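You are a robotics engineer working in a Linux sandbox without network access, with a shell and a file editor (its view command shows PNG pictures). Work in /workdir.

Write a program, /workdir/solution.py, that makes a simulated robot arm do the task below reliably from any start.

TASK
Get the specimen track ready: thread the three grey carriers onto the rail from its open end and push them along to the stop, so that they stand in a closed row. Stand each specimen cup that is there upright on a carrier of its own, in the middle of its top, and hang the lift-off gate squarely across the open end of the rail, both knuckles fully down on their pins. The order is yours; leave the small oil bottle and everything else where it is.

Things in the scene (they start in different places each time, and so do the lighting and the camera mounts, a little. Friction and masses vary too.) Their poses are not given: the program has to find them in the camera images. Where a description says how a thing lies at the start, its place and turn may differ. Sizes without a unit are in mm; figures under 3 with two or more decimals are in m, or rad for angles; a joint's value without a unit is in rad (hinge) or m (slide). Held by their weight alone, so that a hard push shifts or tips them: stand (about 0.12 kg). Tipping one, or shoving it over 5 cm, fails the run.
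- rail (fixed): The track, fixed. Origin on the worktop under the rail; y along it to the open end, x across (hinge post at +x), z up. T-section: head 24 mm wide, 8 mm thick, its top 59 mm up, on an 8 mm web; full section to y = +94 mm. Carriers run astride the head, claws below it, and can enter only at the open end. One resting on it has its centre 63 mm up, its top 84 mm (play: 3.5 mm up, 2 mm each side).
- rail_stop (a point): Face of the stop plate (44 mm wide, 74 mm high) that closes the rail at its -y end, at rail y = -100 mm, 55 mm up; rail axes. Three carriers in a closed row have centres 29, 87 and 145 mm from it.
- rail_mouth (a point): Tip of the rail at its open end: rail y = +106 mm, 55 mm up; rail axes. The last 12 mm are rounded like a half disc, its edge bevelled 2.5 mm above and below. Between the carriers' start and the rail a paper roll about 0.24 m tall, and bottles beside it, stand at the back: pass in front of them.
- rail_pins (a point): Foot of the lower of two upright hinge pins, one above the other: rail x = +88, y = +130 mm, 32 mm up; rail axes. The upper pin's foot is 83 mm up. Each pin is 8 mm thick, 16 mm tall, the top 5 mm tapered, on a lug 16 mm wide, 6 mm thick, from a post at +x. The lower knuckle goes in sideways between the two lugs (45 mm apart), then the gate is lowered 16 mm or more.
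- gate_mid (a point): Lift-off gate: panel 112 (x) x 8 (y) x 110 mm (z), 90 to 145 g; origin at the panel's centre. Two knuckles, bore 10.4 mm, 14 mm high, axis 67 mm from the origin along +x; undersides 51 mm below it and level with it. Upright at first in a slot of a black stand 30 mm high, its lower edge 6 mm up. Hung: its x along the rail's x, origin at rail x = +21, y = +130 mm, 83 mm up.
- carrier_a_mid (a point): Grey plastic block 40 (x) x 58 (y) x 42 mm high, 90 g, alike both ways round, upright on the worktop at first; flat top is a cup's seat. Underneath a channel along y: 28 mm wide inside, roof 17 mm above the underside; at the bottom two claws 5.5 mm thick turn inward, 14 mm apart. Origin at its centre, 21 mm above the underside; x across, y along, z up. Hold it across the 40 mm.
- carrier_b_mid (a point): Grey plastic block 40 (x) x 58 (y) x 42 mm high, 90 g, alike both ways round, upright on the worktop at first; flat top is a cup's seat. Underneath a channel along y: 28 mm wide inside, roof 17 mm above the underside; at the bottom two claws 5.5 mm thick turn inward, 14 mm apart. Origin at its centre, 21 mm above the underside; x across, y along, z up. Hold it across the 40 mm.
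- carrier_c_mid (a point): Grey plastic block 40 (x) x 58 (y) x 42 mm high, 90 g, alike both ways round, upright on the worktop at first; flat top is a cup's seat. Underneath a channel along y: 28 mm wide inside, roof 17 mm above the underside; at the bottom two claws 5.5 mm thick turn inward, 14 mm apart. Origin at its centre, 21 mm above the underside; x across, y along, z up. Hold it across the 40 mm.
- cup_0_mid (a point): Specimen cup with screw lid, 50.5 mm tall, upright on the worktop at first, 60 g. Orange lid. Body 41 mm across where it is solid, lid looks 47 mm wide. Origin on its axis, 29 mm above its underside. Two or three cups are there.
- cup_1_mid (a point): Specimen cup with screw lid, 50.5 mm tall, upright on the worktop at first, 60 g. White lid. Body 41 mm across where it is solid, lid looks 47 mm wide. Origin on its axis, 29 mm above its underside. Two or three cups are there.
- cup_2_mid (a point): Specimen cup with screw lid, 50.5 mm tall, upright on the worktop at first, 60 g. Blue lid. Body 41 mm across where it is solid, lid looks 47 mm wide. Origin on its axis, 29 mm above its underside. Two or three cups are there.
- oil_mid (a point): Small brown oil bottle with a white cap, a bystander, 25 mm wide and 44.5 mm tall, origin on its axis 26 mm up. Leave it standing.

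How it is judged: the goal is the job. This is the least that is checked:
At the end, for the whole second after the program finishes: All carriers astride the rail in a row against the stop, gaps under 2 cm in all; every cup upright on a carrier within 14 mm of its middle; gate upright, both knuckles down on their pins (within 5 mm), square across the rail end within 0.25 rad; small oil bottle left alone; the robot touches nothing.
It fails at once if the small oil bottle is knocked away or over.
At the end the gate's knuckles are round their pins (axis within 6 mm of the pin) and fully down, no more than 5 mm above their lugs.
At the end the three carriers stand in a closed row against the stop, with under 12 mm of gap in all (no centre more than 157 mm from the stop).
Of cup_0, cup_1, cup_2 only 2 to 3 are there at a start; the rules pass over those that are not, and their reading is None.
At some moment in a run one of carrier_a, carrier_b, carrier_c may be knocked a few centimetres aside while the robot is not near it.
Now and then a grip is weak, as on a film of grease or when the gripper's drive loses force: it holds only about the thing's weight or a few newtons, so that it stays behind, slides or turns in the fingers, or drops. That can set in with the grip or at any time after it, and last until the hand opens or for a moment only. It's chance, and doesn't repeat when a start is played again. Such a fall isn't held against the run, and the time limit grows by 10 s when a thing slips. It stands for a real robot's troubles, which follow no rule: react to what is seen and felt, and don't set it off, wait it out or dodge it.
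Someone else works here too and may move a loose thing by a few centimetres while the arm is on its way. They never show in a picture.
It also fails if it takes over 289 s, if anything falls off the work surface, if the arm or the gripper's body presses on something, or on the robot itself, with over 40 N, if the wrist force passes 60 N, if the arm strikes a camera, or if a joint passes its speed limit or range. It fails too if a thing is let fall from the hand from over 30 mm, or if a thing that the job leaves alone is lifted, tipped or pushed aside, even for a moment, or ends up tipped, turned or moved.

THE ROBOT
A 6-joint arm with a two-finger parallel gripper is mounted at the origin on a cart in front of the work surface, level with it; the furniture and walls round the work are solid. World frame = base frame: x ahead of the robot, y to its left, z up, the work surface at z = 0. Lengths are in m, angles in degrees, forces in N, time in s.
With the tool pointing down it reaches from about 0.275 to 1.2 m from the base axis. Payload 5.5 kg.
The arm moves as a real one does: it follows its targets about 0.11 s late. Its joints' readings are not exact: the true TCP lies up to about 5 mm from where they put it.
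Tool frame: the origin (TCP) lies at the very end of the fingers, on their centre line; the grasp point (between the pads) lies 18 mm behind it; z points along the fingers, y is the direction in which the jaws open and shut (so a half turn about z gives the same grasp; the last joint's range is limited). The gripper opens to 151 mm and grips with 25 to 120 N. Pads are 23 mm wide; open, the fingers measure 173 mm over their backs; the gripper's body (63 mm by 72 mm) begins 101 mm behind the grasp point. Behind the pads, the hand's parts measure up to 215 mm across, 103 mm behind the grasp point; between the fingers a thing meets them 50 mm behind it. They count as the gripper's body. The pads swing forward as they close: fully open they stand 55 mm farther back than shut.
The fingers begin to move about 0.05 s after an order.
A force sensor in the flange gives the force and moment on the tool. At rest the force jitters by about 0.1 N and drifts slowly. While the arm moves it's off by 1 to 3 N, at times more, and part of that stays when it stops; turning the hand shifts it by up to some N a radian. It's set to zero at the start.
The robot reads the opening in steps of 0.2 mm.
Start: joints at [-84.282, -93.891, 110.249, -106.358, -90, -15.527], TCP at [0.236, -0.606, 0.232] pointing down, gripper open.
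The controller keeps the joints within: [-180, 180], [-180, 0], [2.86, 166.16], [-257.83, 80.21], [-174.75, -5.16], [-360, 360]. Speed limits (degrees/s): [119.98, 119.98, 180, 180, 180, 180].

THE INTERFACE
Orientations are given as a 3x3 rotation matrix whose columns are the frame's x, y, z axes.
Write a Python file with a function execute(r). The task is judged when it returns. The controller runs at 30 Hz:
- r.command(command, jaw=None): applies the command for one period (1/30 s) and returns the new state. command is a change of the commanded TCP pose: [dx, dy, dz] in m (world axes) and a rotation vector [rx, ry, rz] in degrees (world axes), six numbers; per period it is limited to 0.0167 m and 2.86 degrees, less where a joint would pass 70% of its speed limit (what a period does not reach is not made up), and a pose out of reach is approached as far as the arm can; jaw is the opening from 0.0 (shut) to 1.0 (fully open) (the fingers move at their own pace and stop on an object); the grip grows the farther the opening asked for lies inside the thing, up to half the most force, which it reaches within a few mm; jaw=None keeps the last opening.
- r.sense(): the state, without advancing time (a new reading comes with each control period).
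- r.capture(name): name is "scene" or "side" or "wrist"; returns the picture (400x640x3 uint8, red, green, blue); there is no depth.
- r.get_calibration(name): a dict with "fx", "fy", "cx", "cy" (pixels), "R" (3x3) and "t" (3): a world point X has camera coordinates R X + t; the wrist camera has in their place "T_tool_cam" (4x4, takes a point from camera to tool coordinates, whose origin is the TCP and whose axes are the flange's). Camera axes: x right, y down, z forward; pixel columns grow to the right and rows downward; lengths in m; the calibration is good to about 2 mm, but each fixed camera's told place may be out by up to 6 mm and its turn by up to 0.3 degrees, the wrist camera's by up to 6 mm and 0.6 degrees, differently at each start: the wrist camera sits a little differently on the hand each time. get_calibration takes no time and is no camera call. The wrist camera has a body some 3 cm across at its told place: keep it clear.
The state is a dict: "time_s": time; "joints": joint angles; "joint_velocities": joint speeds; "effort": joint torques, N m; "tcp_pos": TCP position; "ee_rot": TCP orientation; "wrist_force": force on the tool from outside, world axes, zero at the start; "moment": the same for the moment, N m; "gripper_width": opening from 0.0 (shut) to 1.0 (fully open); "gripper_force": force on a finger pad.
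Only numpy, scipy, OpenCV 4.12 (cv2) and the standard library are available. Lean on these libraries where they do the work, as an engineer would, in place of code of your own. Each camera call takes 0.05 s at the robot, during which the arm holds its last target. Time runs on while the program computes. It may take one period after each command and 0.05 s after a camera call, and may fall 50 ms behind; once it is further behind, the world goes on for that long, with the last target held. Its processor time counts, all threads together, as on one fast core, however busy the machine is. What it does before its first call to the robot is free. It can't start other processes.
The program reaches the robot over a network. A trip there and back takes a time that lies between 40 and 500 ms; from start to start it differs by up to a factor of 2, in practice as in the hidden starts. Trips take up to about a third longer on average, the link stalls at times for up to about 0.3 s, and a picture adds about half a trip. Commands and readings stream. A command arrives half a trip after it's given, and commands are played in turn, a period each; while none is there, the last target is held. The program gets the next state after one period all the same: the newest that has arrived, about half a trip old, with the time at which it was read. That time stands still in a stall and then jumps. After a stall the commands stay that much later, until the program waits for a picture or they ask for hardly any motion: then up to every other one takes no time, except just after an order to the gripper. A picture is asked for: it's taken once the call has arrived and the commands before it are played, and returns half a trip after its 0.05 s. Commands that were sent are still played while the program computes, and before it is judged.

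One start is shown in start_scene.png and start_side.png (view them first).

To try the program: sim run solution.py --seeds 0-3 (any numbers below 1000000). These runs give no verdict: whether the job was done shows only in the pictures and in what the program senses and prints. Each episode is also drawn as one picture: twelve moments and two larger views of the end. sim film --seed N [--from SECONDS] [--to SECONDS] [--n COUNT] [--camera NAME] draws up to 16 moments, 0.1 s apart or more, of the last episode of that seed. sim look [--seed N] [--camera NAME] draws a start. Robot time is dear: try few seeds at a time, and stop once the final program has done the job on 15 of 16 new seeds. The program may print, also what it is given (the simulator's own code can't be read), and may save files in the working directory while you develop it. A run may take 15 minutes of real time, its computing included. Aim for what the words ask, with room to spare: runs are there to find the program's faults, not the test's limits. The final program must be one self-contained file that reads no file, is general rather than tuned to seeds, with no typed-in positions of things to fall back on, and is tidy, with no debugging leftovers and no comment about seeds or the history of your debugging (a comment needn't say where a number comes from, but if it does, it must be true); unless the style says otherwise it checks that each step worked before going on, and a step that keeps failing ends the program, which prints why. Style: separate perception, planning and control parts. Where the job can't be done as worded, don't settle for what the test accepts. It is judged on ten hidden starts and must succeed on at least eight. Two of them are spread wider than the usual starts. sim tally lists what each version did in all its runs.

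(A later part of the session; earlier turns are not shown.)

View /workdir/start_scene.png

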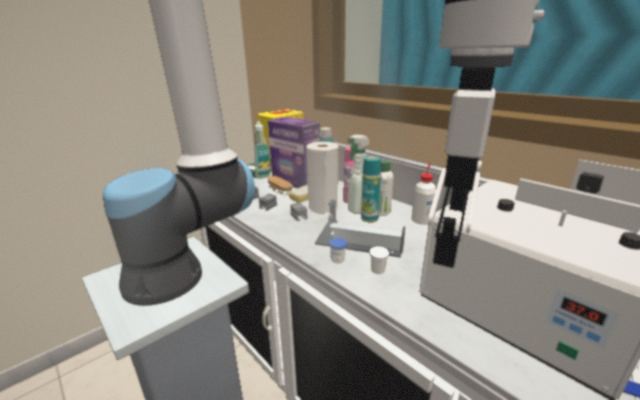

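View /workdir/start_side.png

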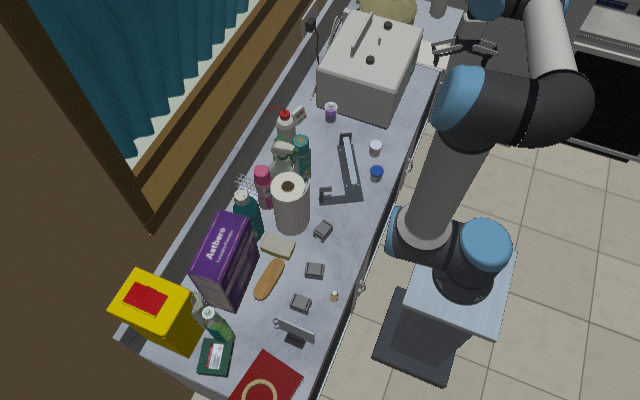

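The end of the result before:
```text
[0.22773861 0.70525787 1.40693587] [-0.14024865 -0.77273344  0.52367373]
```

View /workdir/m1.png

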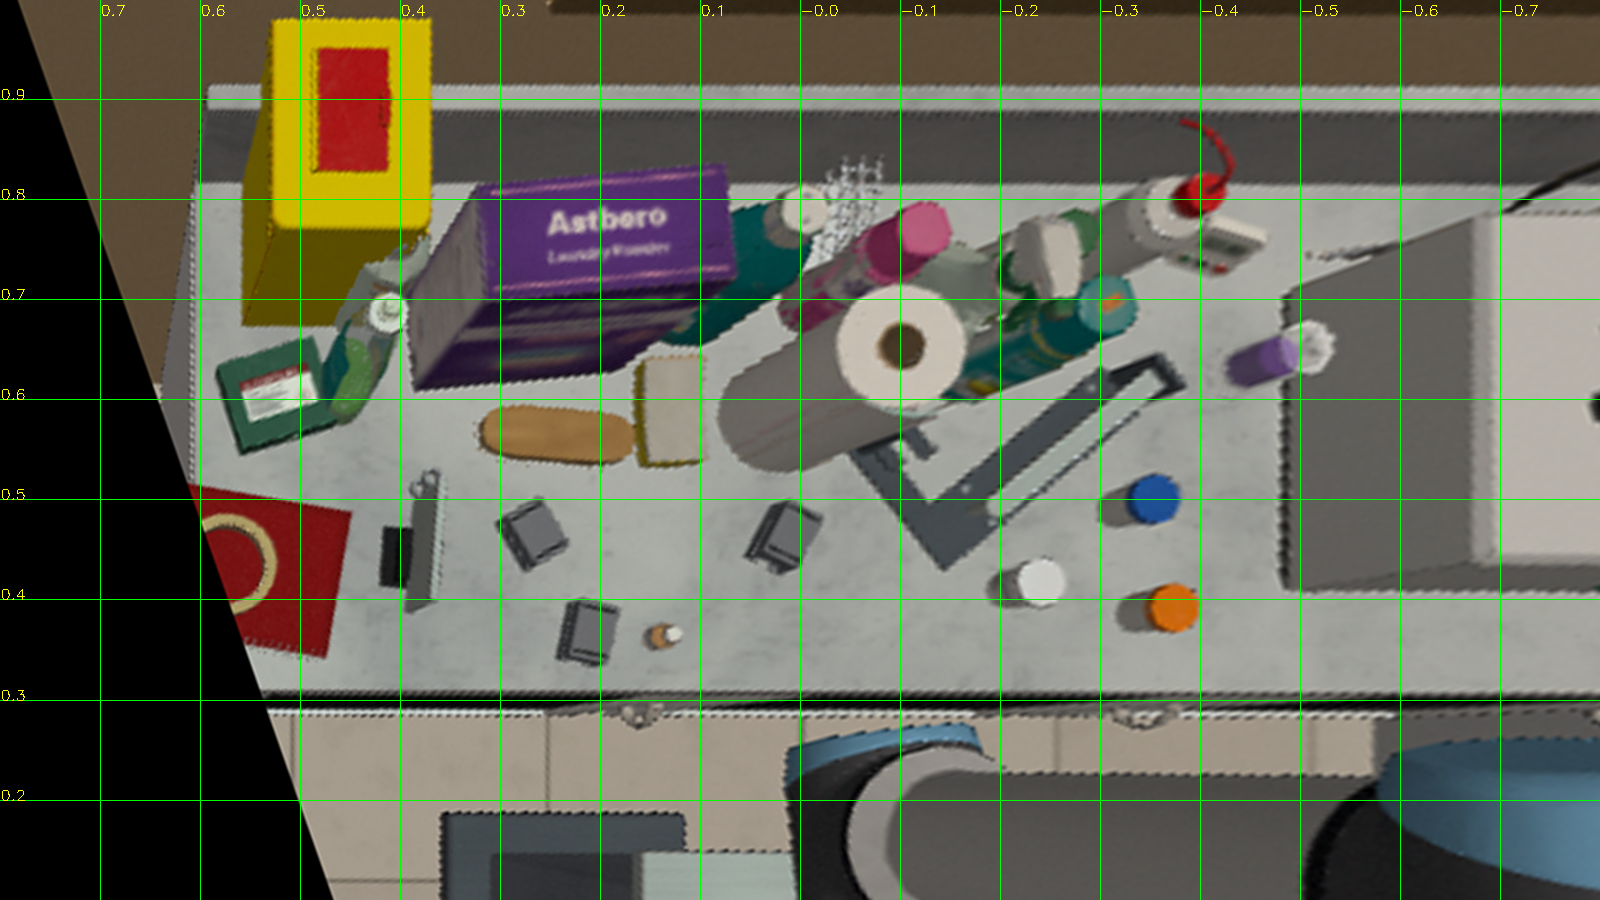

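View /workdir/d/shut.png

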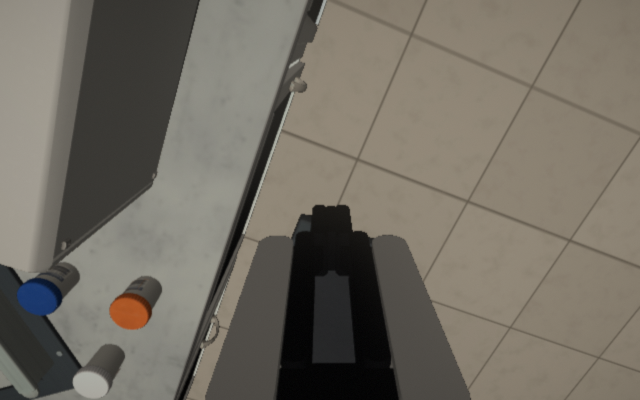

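```bash
cd /workdir; cat > p1.py <<'E'
import numpy as np, cv2, pickle
from scipy.spatial.transform import Rotation as Rot
def Rz(y):
    y=np.radians(y);c,s=np.cos(y),np.sin(y)
    return np.array([[c,s,0],[s,-c,0],[0,0,-1.]])
def execute(r):
    np.set_printoptions(precision=4,suppress=True)
    s=r.sense(); cur=np.r_[s['tcp_pos'],-68.755]
    out=[]
    def go(t,jaw=None):
        nonlocal cur
        t=np.array(t,float);d=t-cur
        n=int(max(np.linalg.norm(d[:3])/0.25,abs(d[3])/50,0.5)*30*1.5)
        u=np.linspace(0,1,n+1);u=u*u*(3-2*u)
        for k in np.diff(u): s=r.command([*(d[:3]*k),0,0,d[3]*k],jaw)
        cur=t
        for i in range(15): s=r.command([0]*6,jaw)
    def snap():
        im=r.capture('wrist'); s=r.command([0]*6)
        print(s['time_s'],s['tcp_pos']-cur[:3],Rot.from_matrix(s['ee_rot']@Rz(cur[3]).T).as_rotvec(degrees=True),s['wrist_force'],s['joints'],s['gripper_width'])
        out.append((im,s,r.get_calibration('wrist')))
    go([0.3,-0.45,0.3,-110]);go([0.45,-0.25,0.28,-180]);snap()
    go([0.45,0,0.28,-180]);snap()
    go([0.45,0.25,0.28,-180]);snap()
    go([0.44,0.33,0.17,-180],0.5);snap()
    go([0.44,0.38,0.17,-90]);snap()
    go([0.37,0.21,0.15,-180]);snap()
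    go([0.37,0.21,0.08,-180]);snap()
    go([0.42,0.0,0.18,-180]);snap()
    go([0.47,-0.14,0.15,-230],0.3);snap()
    go([0.52,-0.22,0.15,-230],0.3);snap()
    go([0.5,-0.13,0.15,-140],0.3);snap()
    go([0.45,-0.15,0.15,-50],0.3);snap()
    go([0.42,-0.25,0.12,-140],0.3);snap()
    for j in (0,0.1,0.2,0.27,0.4,0.5,0.6,0.8,1.0):
        go(cur,j);snap()
    pickle.dump(out,open('/workdir/d/p1.pkl','wb'))
E
sim run p1.py --seeds 1
python3 -c "
import cv2,numpy as np,pickle
o=pickle.load(open('d/p1.pkl','rb'))
im=[cv2.resize(i[0][:,:,::-1],(960,600),interpolation=cv2.INTER_CUBIC) for i in o]
for k in range(3): cv2.imwrite(f'm{k+1}.png',np.vstack([np.hstack(im[4*k:4*k+2]),np.hstack(im[4*k+2:4*k+4])]))
"
```

View /workdir/m1.png

View /workdir/m2.png

View /workdir/m3.png

```text
seed 1: ran (50.68 s)
  peaks (forces smoothed over 0.04 s; joint_speed as a share of its limit): {'wrist_N': 2.06, 'joint_speed': 0.38}; upsets: ['carrier_b knocked at 36.0 s']
  printed:
    4.55 [-0.  0.  0.] [0.0003 0.0001 0.0004] [-9.5426  3.2715 -0.2929] [ -48.8101 -109.124   117.2191  -98.0948  -89.9999  131.1895] 0.9994827586206897
    6.7917 [-0.  0.  0.] [0.0003 0.0002 0.0003] [-9.1908  3.0814 -0.063 ] [ -22.7472 -116.5335  121.524   -94.9902  -89.9998  157.2525] 0.9994827586206897
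    9.0833 [-0.  0.  0.] [0.0002 0.0001 0.0002] [-9.3842  3.0817  0.0633] [   9.2991 -109.1242  117.2189  -98.0948  -89.9998  189.2989] 0.9994827586206897
    10.675 [0. 0. 0.] [ 0.0005  0.0004 -0.0002] [-9.0396  3.0575  0.2004] [  18.4266 -102.151   123.7837 -111.6325  -89.9994  198.4268] 0.49974137931034485
    14.1417 [-0.  0. -0.] [ 0.0001  0.0001 -0.    ] [-1.9283 -1.0228 -0.1797] [  23.4004  -98.7635  121.1083 -112.3447  -89.9999  113.4004] 0.49974137931034485
    17.5833 [-0. -0.  0.] [ 0.0001  0.0003 -0.    ] [-8.9254  3.6093  0.1097] [   5.4364 -116.5241  134.8691 -108.3447  -89.9998  185.4364] 0.49974137931034485
    19.1417 [ 0. -0.  0.] [ 0.0001 -0.0003 -0.0001] [-8.8838  3.001   0.2886] [   5.4365 -112.7093  140.5552 -117.8461  -90.      185.4366] 0.49974137931034485
    21.3 [-0.  0. -0.] [ 0.0004  0.0003 -0.0001] [-9.3381  3.2476 -0.1784] [ -24.4745 -118.3553  132.6196 -104.2639  -89.9998  155.5256] 0.49974137931034485
    23.575 [ 0. -0.  0.] [ 0.0002 -0.0003  0.    ] [-8.3645  8.5696  0.3125] [ -37.3692 -108.1539  130.1345 -111.9807  -89.9997  192.6307] 0.30043103448275865
    25.0833 [-0. -0.  0.] [ 0.0003 -0.0004 -0.0005] [-8.1425  8.6015  0.1796] [ -40.8817  -99.6754  124.0353 -114.36    -89.9996  189.1188] 0.30043103448275865
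    28.5333 [-0.  0.  0.] [-0.0001  0.0003  0.    ] [-6.5568 -0.4478 -0.0506] [ -34.2563 -105.0449  128.0576 -113.0126  -90.0003  105.7437] 0.30043103448275865
    32.025 [-0.  0.  0.] [-0.0001  0.0002  0.0001] [ 1.5552  1.5886 -0.0706] [ -39.9546 -110.1298  131.3627 -111.2327  -90.0002   10.0453] 0.30043103448275865
    35.5 [-0.  0. -0.] [0.0004 0.0001 0.0003] [-6.8608 -0.0531  0.3802] [ -51.6171 -106.8424  132.5785 -115.7357  -89.9999   88.3826] 0.30043103448275865
    37.0083 [-0.  0. -0.] [ 0.0005  0.0002 -0.0002] [-6.9869  0.0702  0.4311] [ -51.617  -106.8416  132.5782 -115.7362  -89.9999   88.3832] 0.0
    38.525 [-0.  0. -0.] [0.0003 0.0004 0.0004] [-6.8829  0.0193  0.5048] [ -51.6166 -106.842   132.5783 -115.7358  -90.0001   88.383 ] 0.09965517241379311
    40.0333 [-0.  0. -0.] [0.0001 0.0002 0.0006] [-6.6912  0.117   0.5093] [ -51.6168 -106.842   132.5783 -115.736   -90.0001   88.3826] 0.19931034482758622
    41.6583 [-0.  0. -0.] [0.0002 0.0008 0.    ] [-6.9063  0.2934  0.2325] [ -51.6172 -106.8419  132.5782 -115.7357  -90.0005   88.3828] 0.2696551724137931
    43.1917 [-0. -0. -0.] [-0.0001  0.0004  0.    ] [-6.8709  0.0748  0.3544] [ -51.6173 -106.842   132.5783 -115.7362  -90.0004   88.3827] 0.4000862068965518
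    44.7167 [-0.  0. -0.] [0.0001 0.0004 0.0004] [-6.8329  0.0872  0.3187] [ -51.617  -106.8418  132.5781 -115.736   -90.0002   88.3826] 0.49974137931034485
    46.2417 [-0.  0. -0.] [ 0.0003 -0.      0.0003] [-6.9176  0.0232  0.2567] [ -51.617  -106.8422  132.5785 -115.7361  -89.9998   88.3827] 0.599396551724138
    47.7417 [ 0. -0.  0.] [-0.0002 -0.0002  0.0001] [-6.7573 -0.046   0.217 ] [ -51.6171 -106.8421  132.5779 -115.7361  -89.9999   88.3828] 0.8001724137931036
    49.25 [-0.  0. -0.] [ 0.0002  0.0004 -0.0002] [-6.8179 -0.0831  0.4497] [ -51.6171 -106.8418  132.5782 -115.736   -90.0002   88.3831] 0.9994827586206897
seed 1 drawn, picture: /workdir/pics/film_2_1.png
1 run
```

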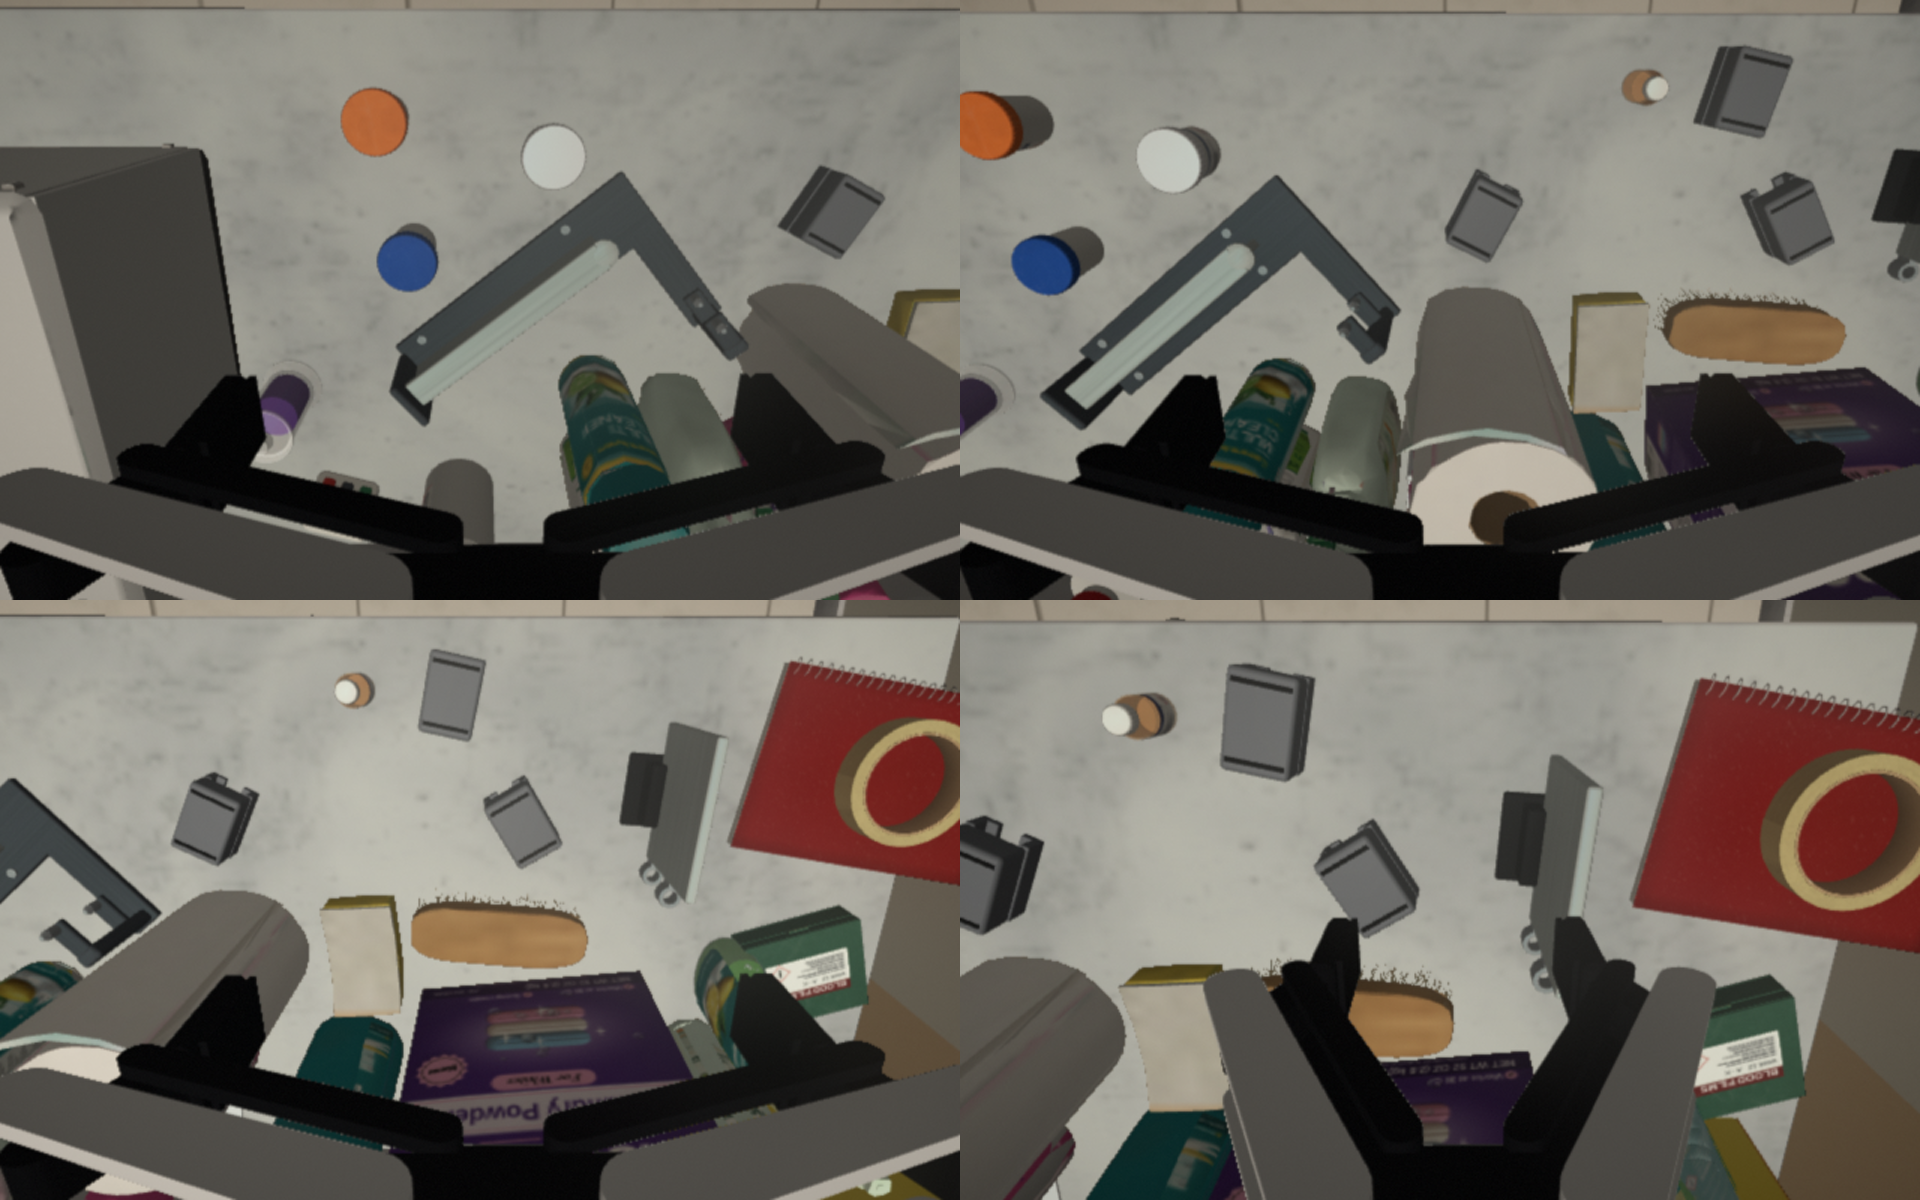

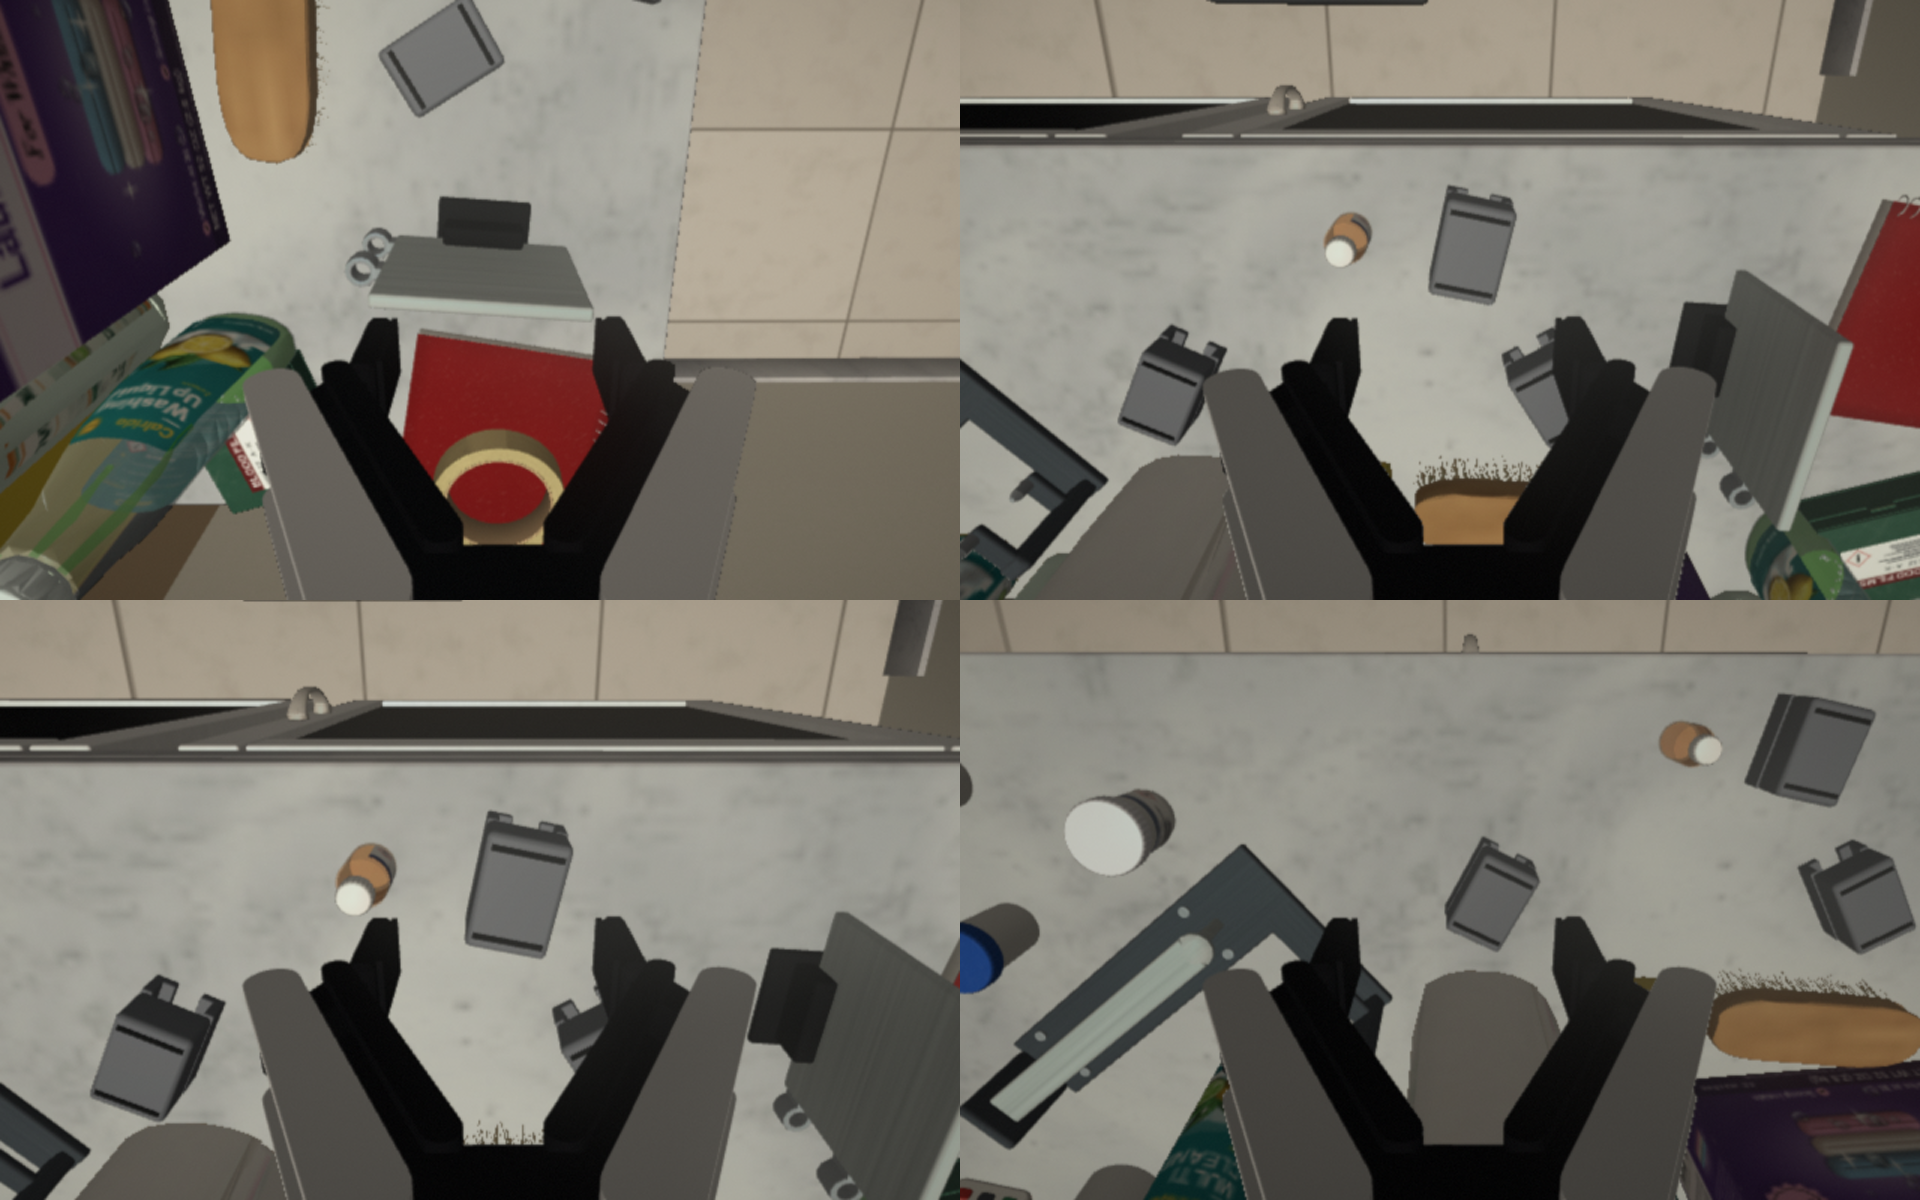

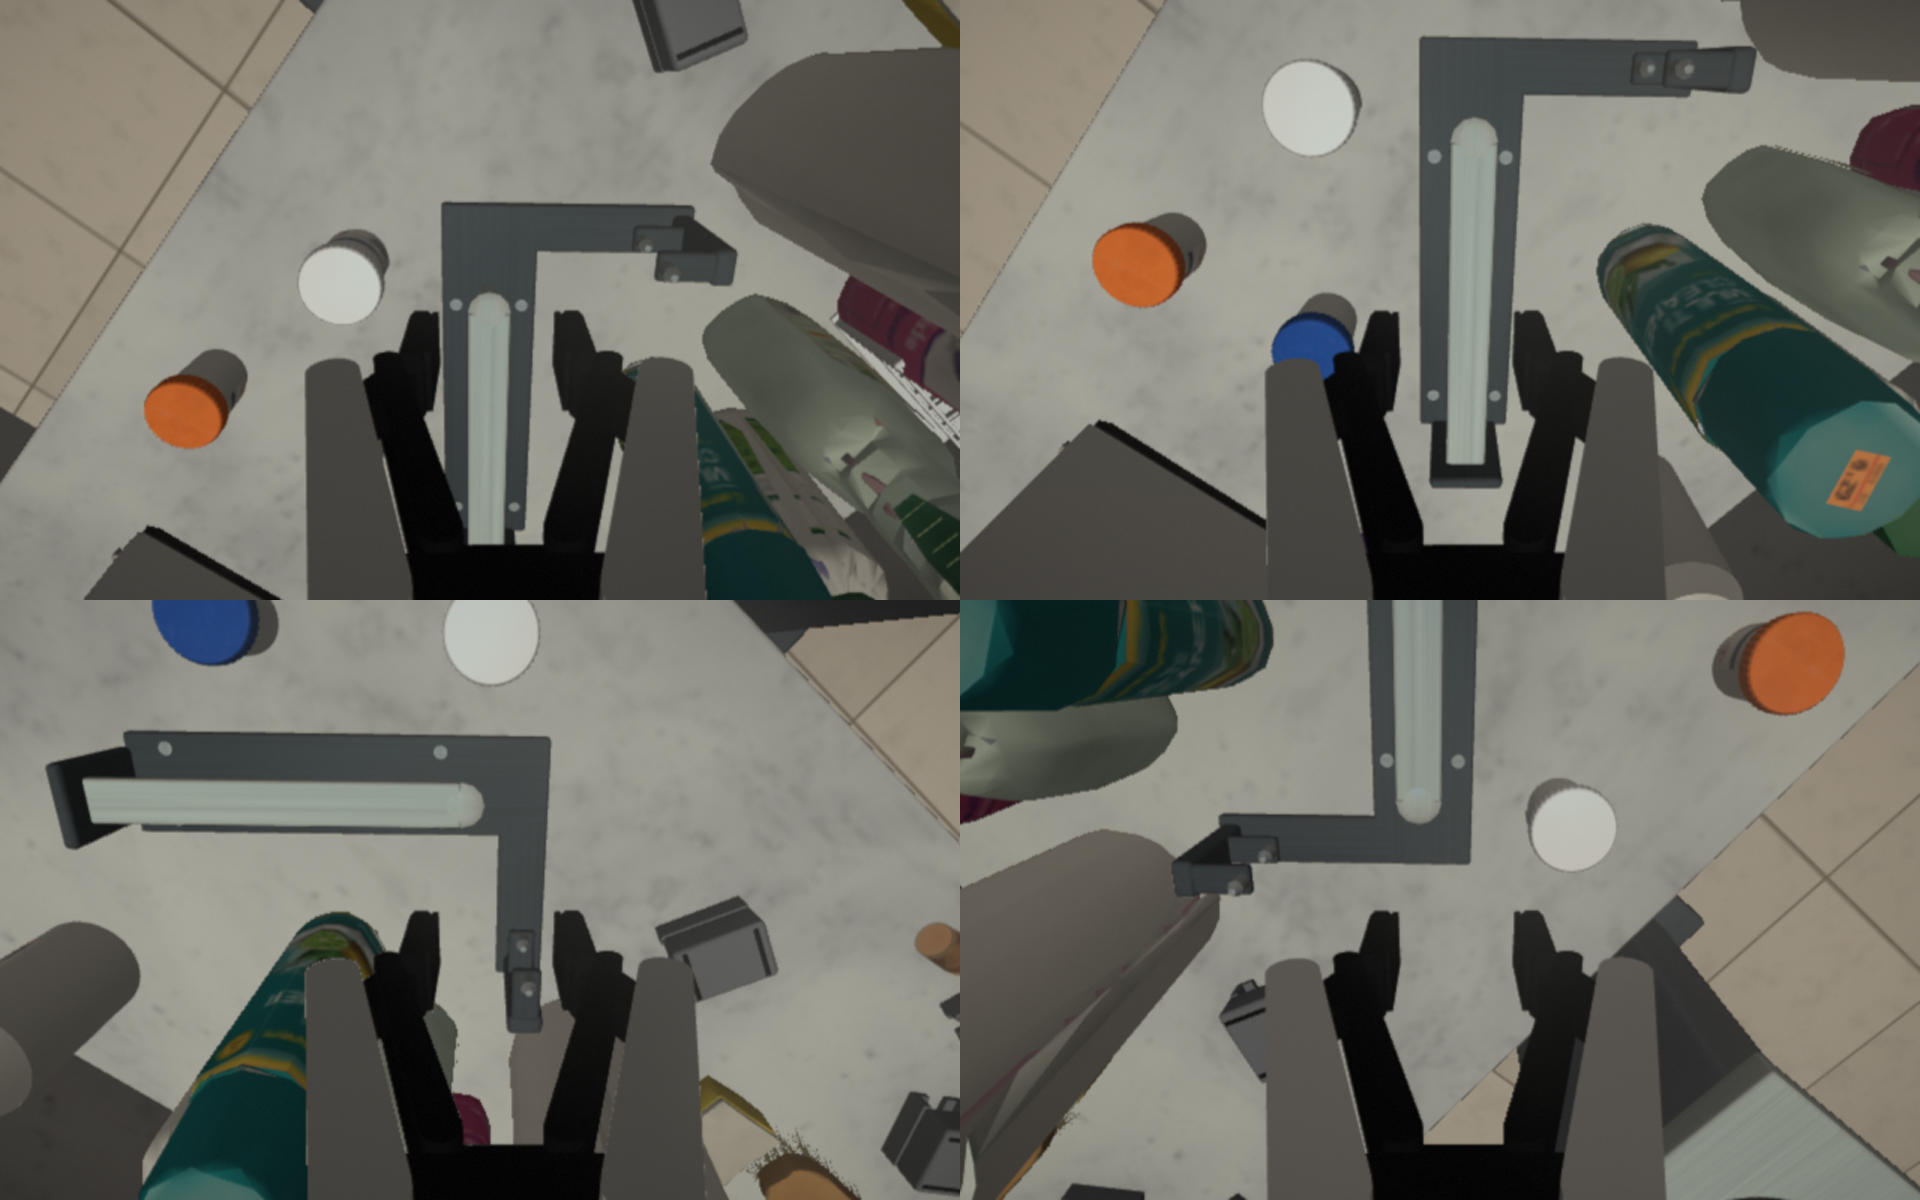

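```bash
cd /workdir; for s in $(seq 10 33); do sim look --seed $s --camera side >/dev/null; done; python3 -c "
import cv2,numpy as np,pickle
im=[cv2.resize(cv2.imread(f'pics/look_{i}.png')[90:370,240:420],None,fx=1.75,fy=1.75,interpolation=cv2.INTER_CUBIC) for i in range(9,33)]
cv2.imwrite('m1.png',np.vstack([np.hstack(im[6*k:6*k+6]) for k in range(2)]))
cv2.imwrite('m2.png',np.vstack([np.hstack(im[6*k:6*k+6]) for k in range(2,4)]))
o=pickle.load(open('d/p1.pkl','rb'))
def z(i,x,y): return cv2.resize(cv2.convertScaleAbs(o[i][0][y-60:y+60,x-60:x+60,::-1],alpha=1.5),None,fx=5,fy=5,interpolation=cv2.INTER_CUBIC)
cv2.imwrite('m3.png',np.vstack([np.hstack([z(6,345,190),z(6,105,295),z(4,270,170)]),np.hstack([z(8,455,165),z(9,480,60),z(9,345,90)])]))
"
```

View /workdir/m1.png

View /workdir/m2.png

View /workdir/m3.png

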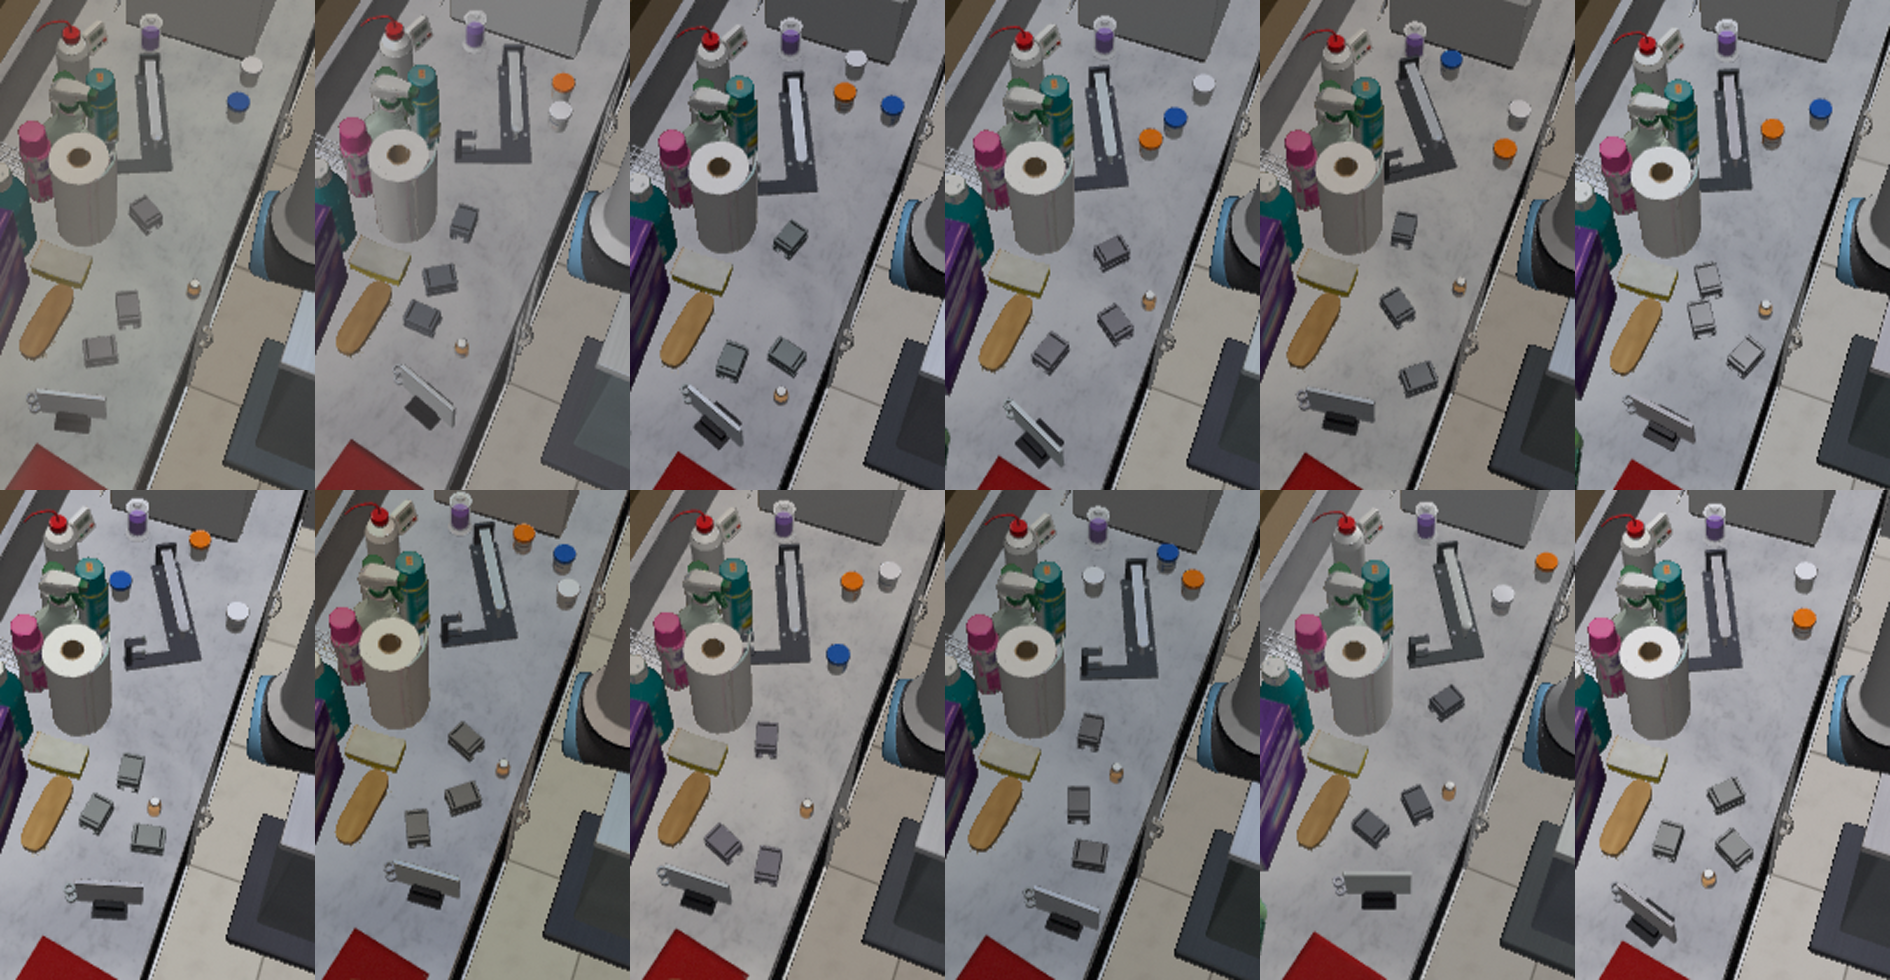

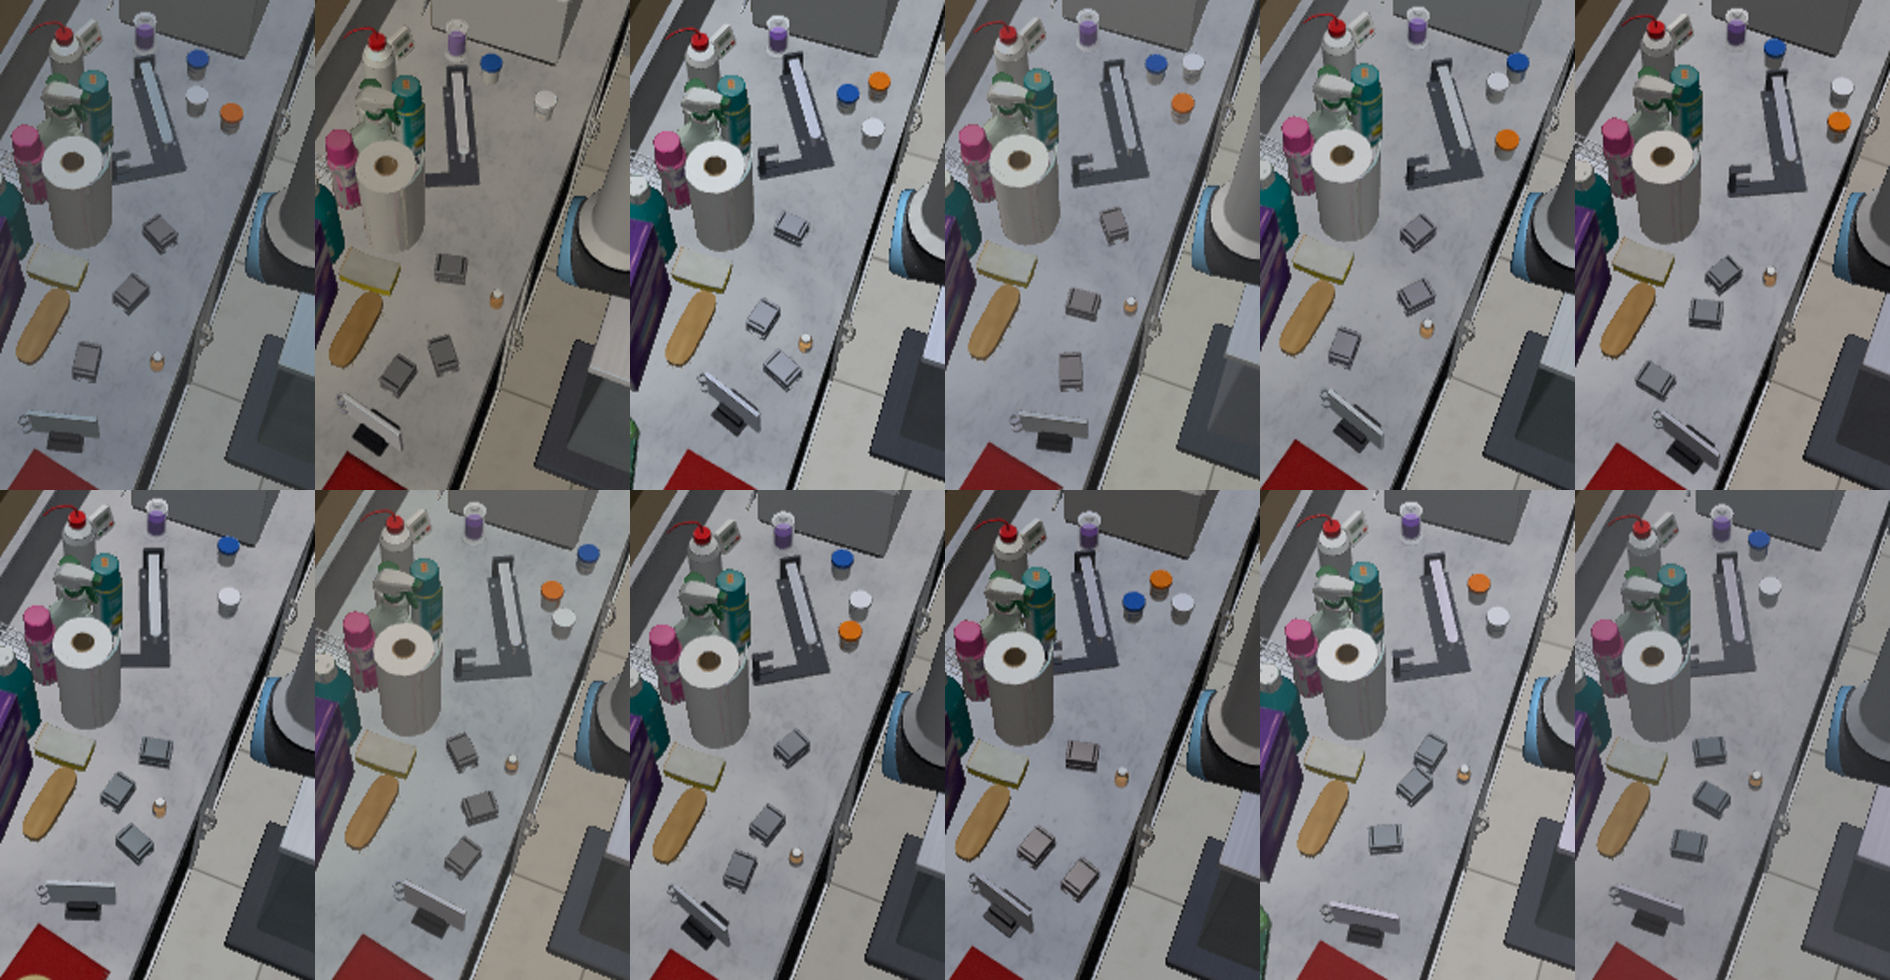

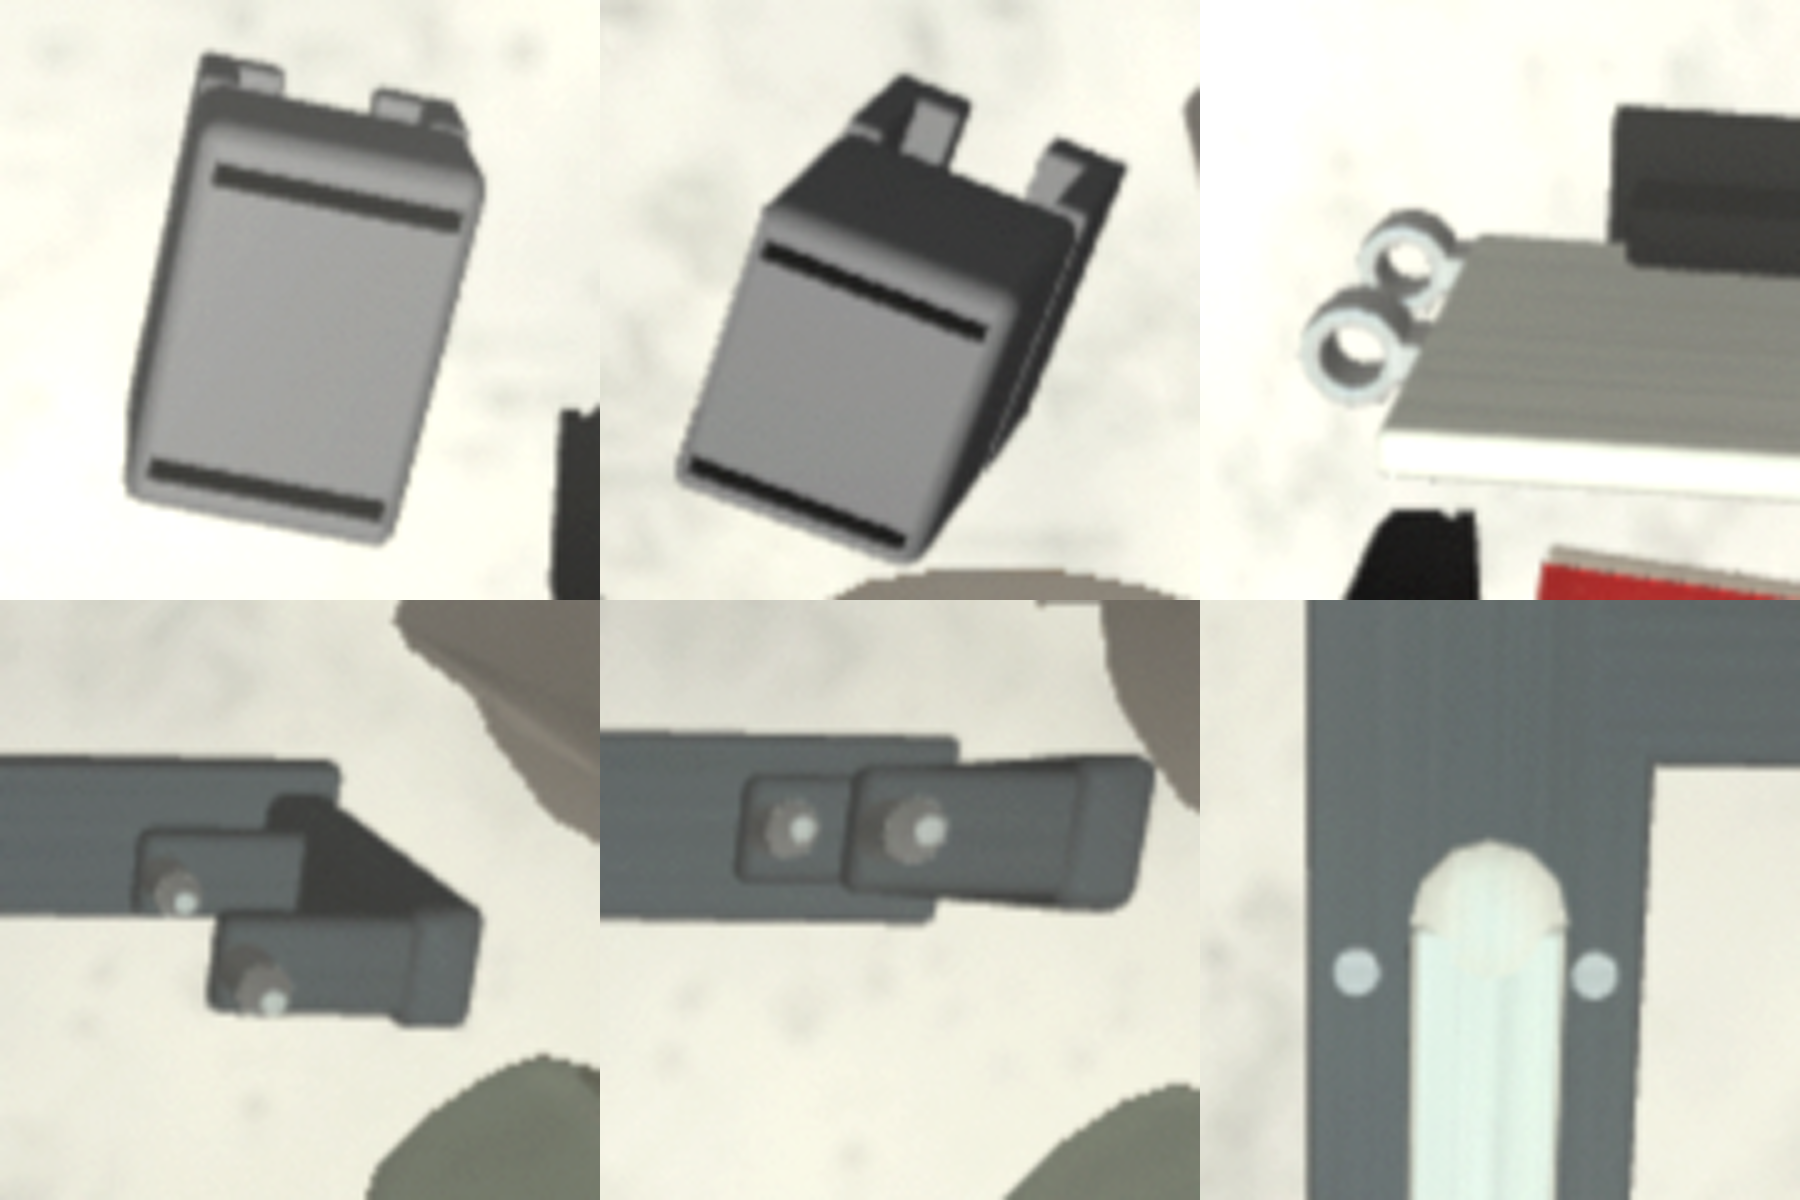

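```bash
cd /workdir; cat > t1.py <<'E'
import numpy as np, cv2, pickle
o=pickle.load(open('d/p1.pkl','rb'))
def ortho(i,z,c,yaw,ext,res):
    im,s,k=o[i];T=np.eye(4);T[:3,:3]=s['ee_rot'];T[:3,3]=s['tcp_pos'];T=np.linalg.inv(T@k['T_tool_cam'])
    a,b=np.meshgrid(np.arange(ext[0],ext[1],res),np.arange(ext[3],ext[2],-res));y=np.radians(yaw)
    P=np.stack([c[0]+np.cos(y)*a-np.sin(y)*b,c[1]+np.sin(y)*a+np.cos(y)*b,0*a+z],-1)@T[:3,:3].T+T[:3,3]
    O=cv2.remap(im[:,:,::-1].copy(),(k['fx']*P[...,0]/P[...,2]+k['cx']).astype('f4'),(k['fy']*P[...,1]/P[...,2]+k['cy']).astype('f4'),cv2.INTER_CUBIC)
    for x in np.arange(ext[0],ext[1],.02): cv2.line(O,(round((x-ext[0])/res),0),(round((x-ext[0])/res),2000),(0,160,0) if abs(x)>1e-6 else (0,0,255))
    for x in np.arange(ext[3],ext[2],-.02): cv2.line(O,(0,round((ext[3]-x)/res)),(2000,round((ext[3]-x)/res)),(0,160,0) if abs(x)>1e-6 else (0,0,255))
    return O
e=(-.06,.14,-.14,.18)
cv2.imwrite('m1.png',np.hstack([ortho(9,.006,(.53,-.205),40,e,.0004),ortho(9,.059,(.53,-.205),40,e,.0004),ortho(10,.006,(.53,-.205),40,e,.0004)]))
E
python3 t1.py
```

View /workdir/m1.png

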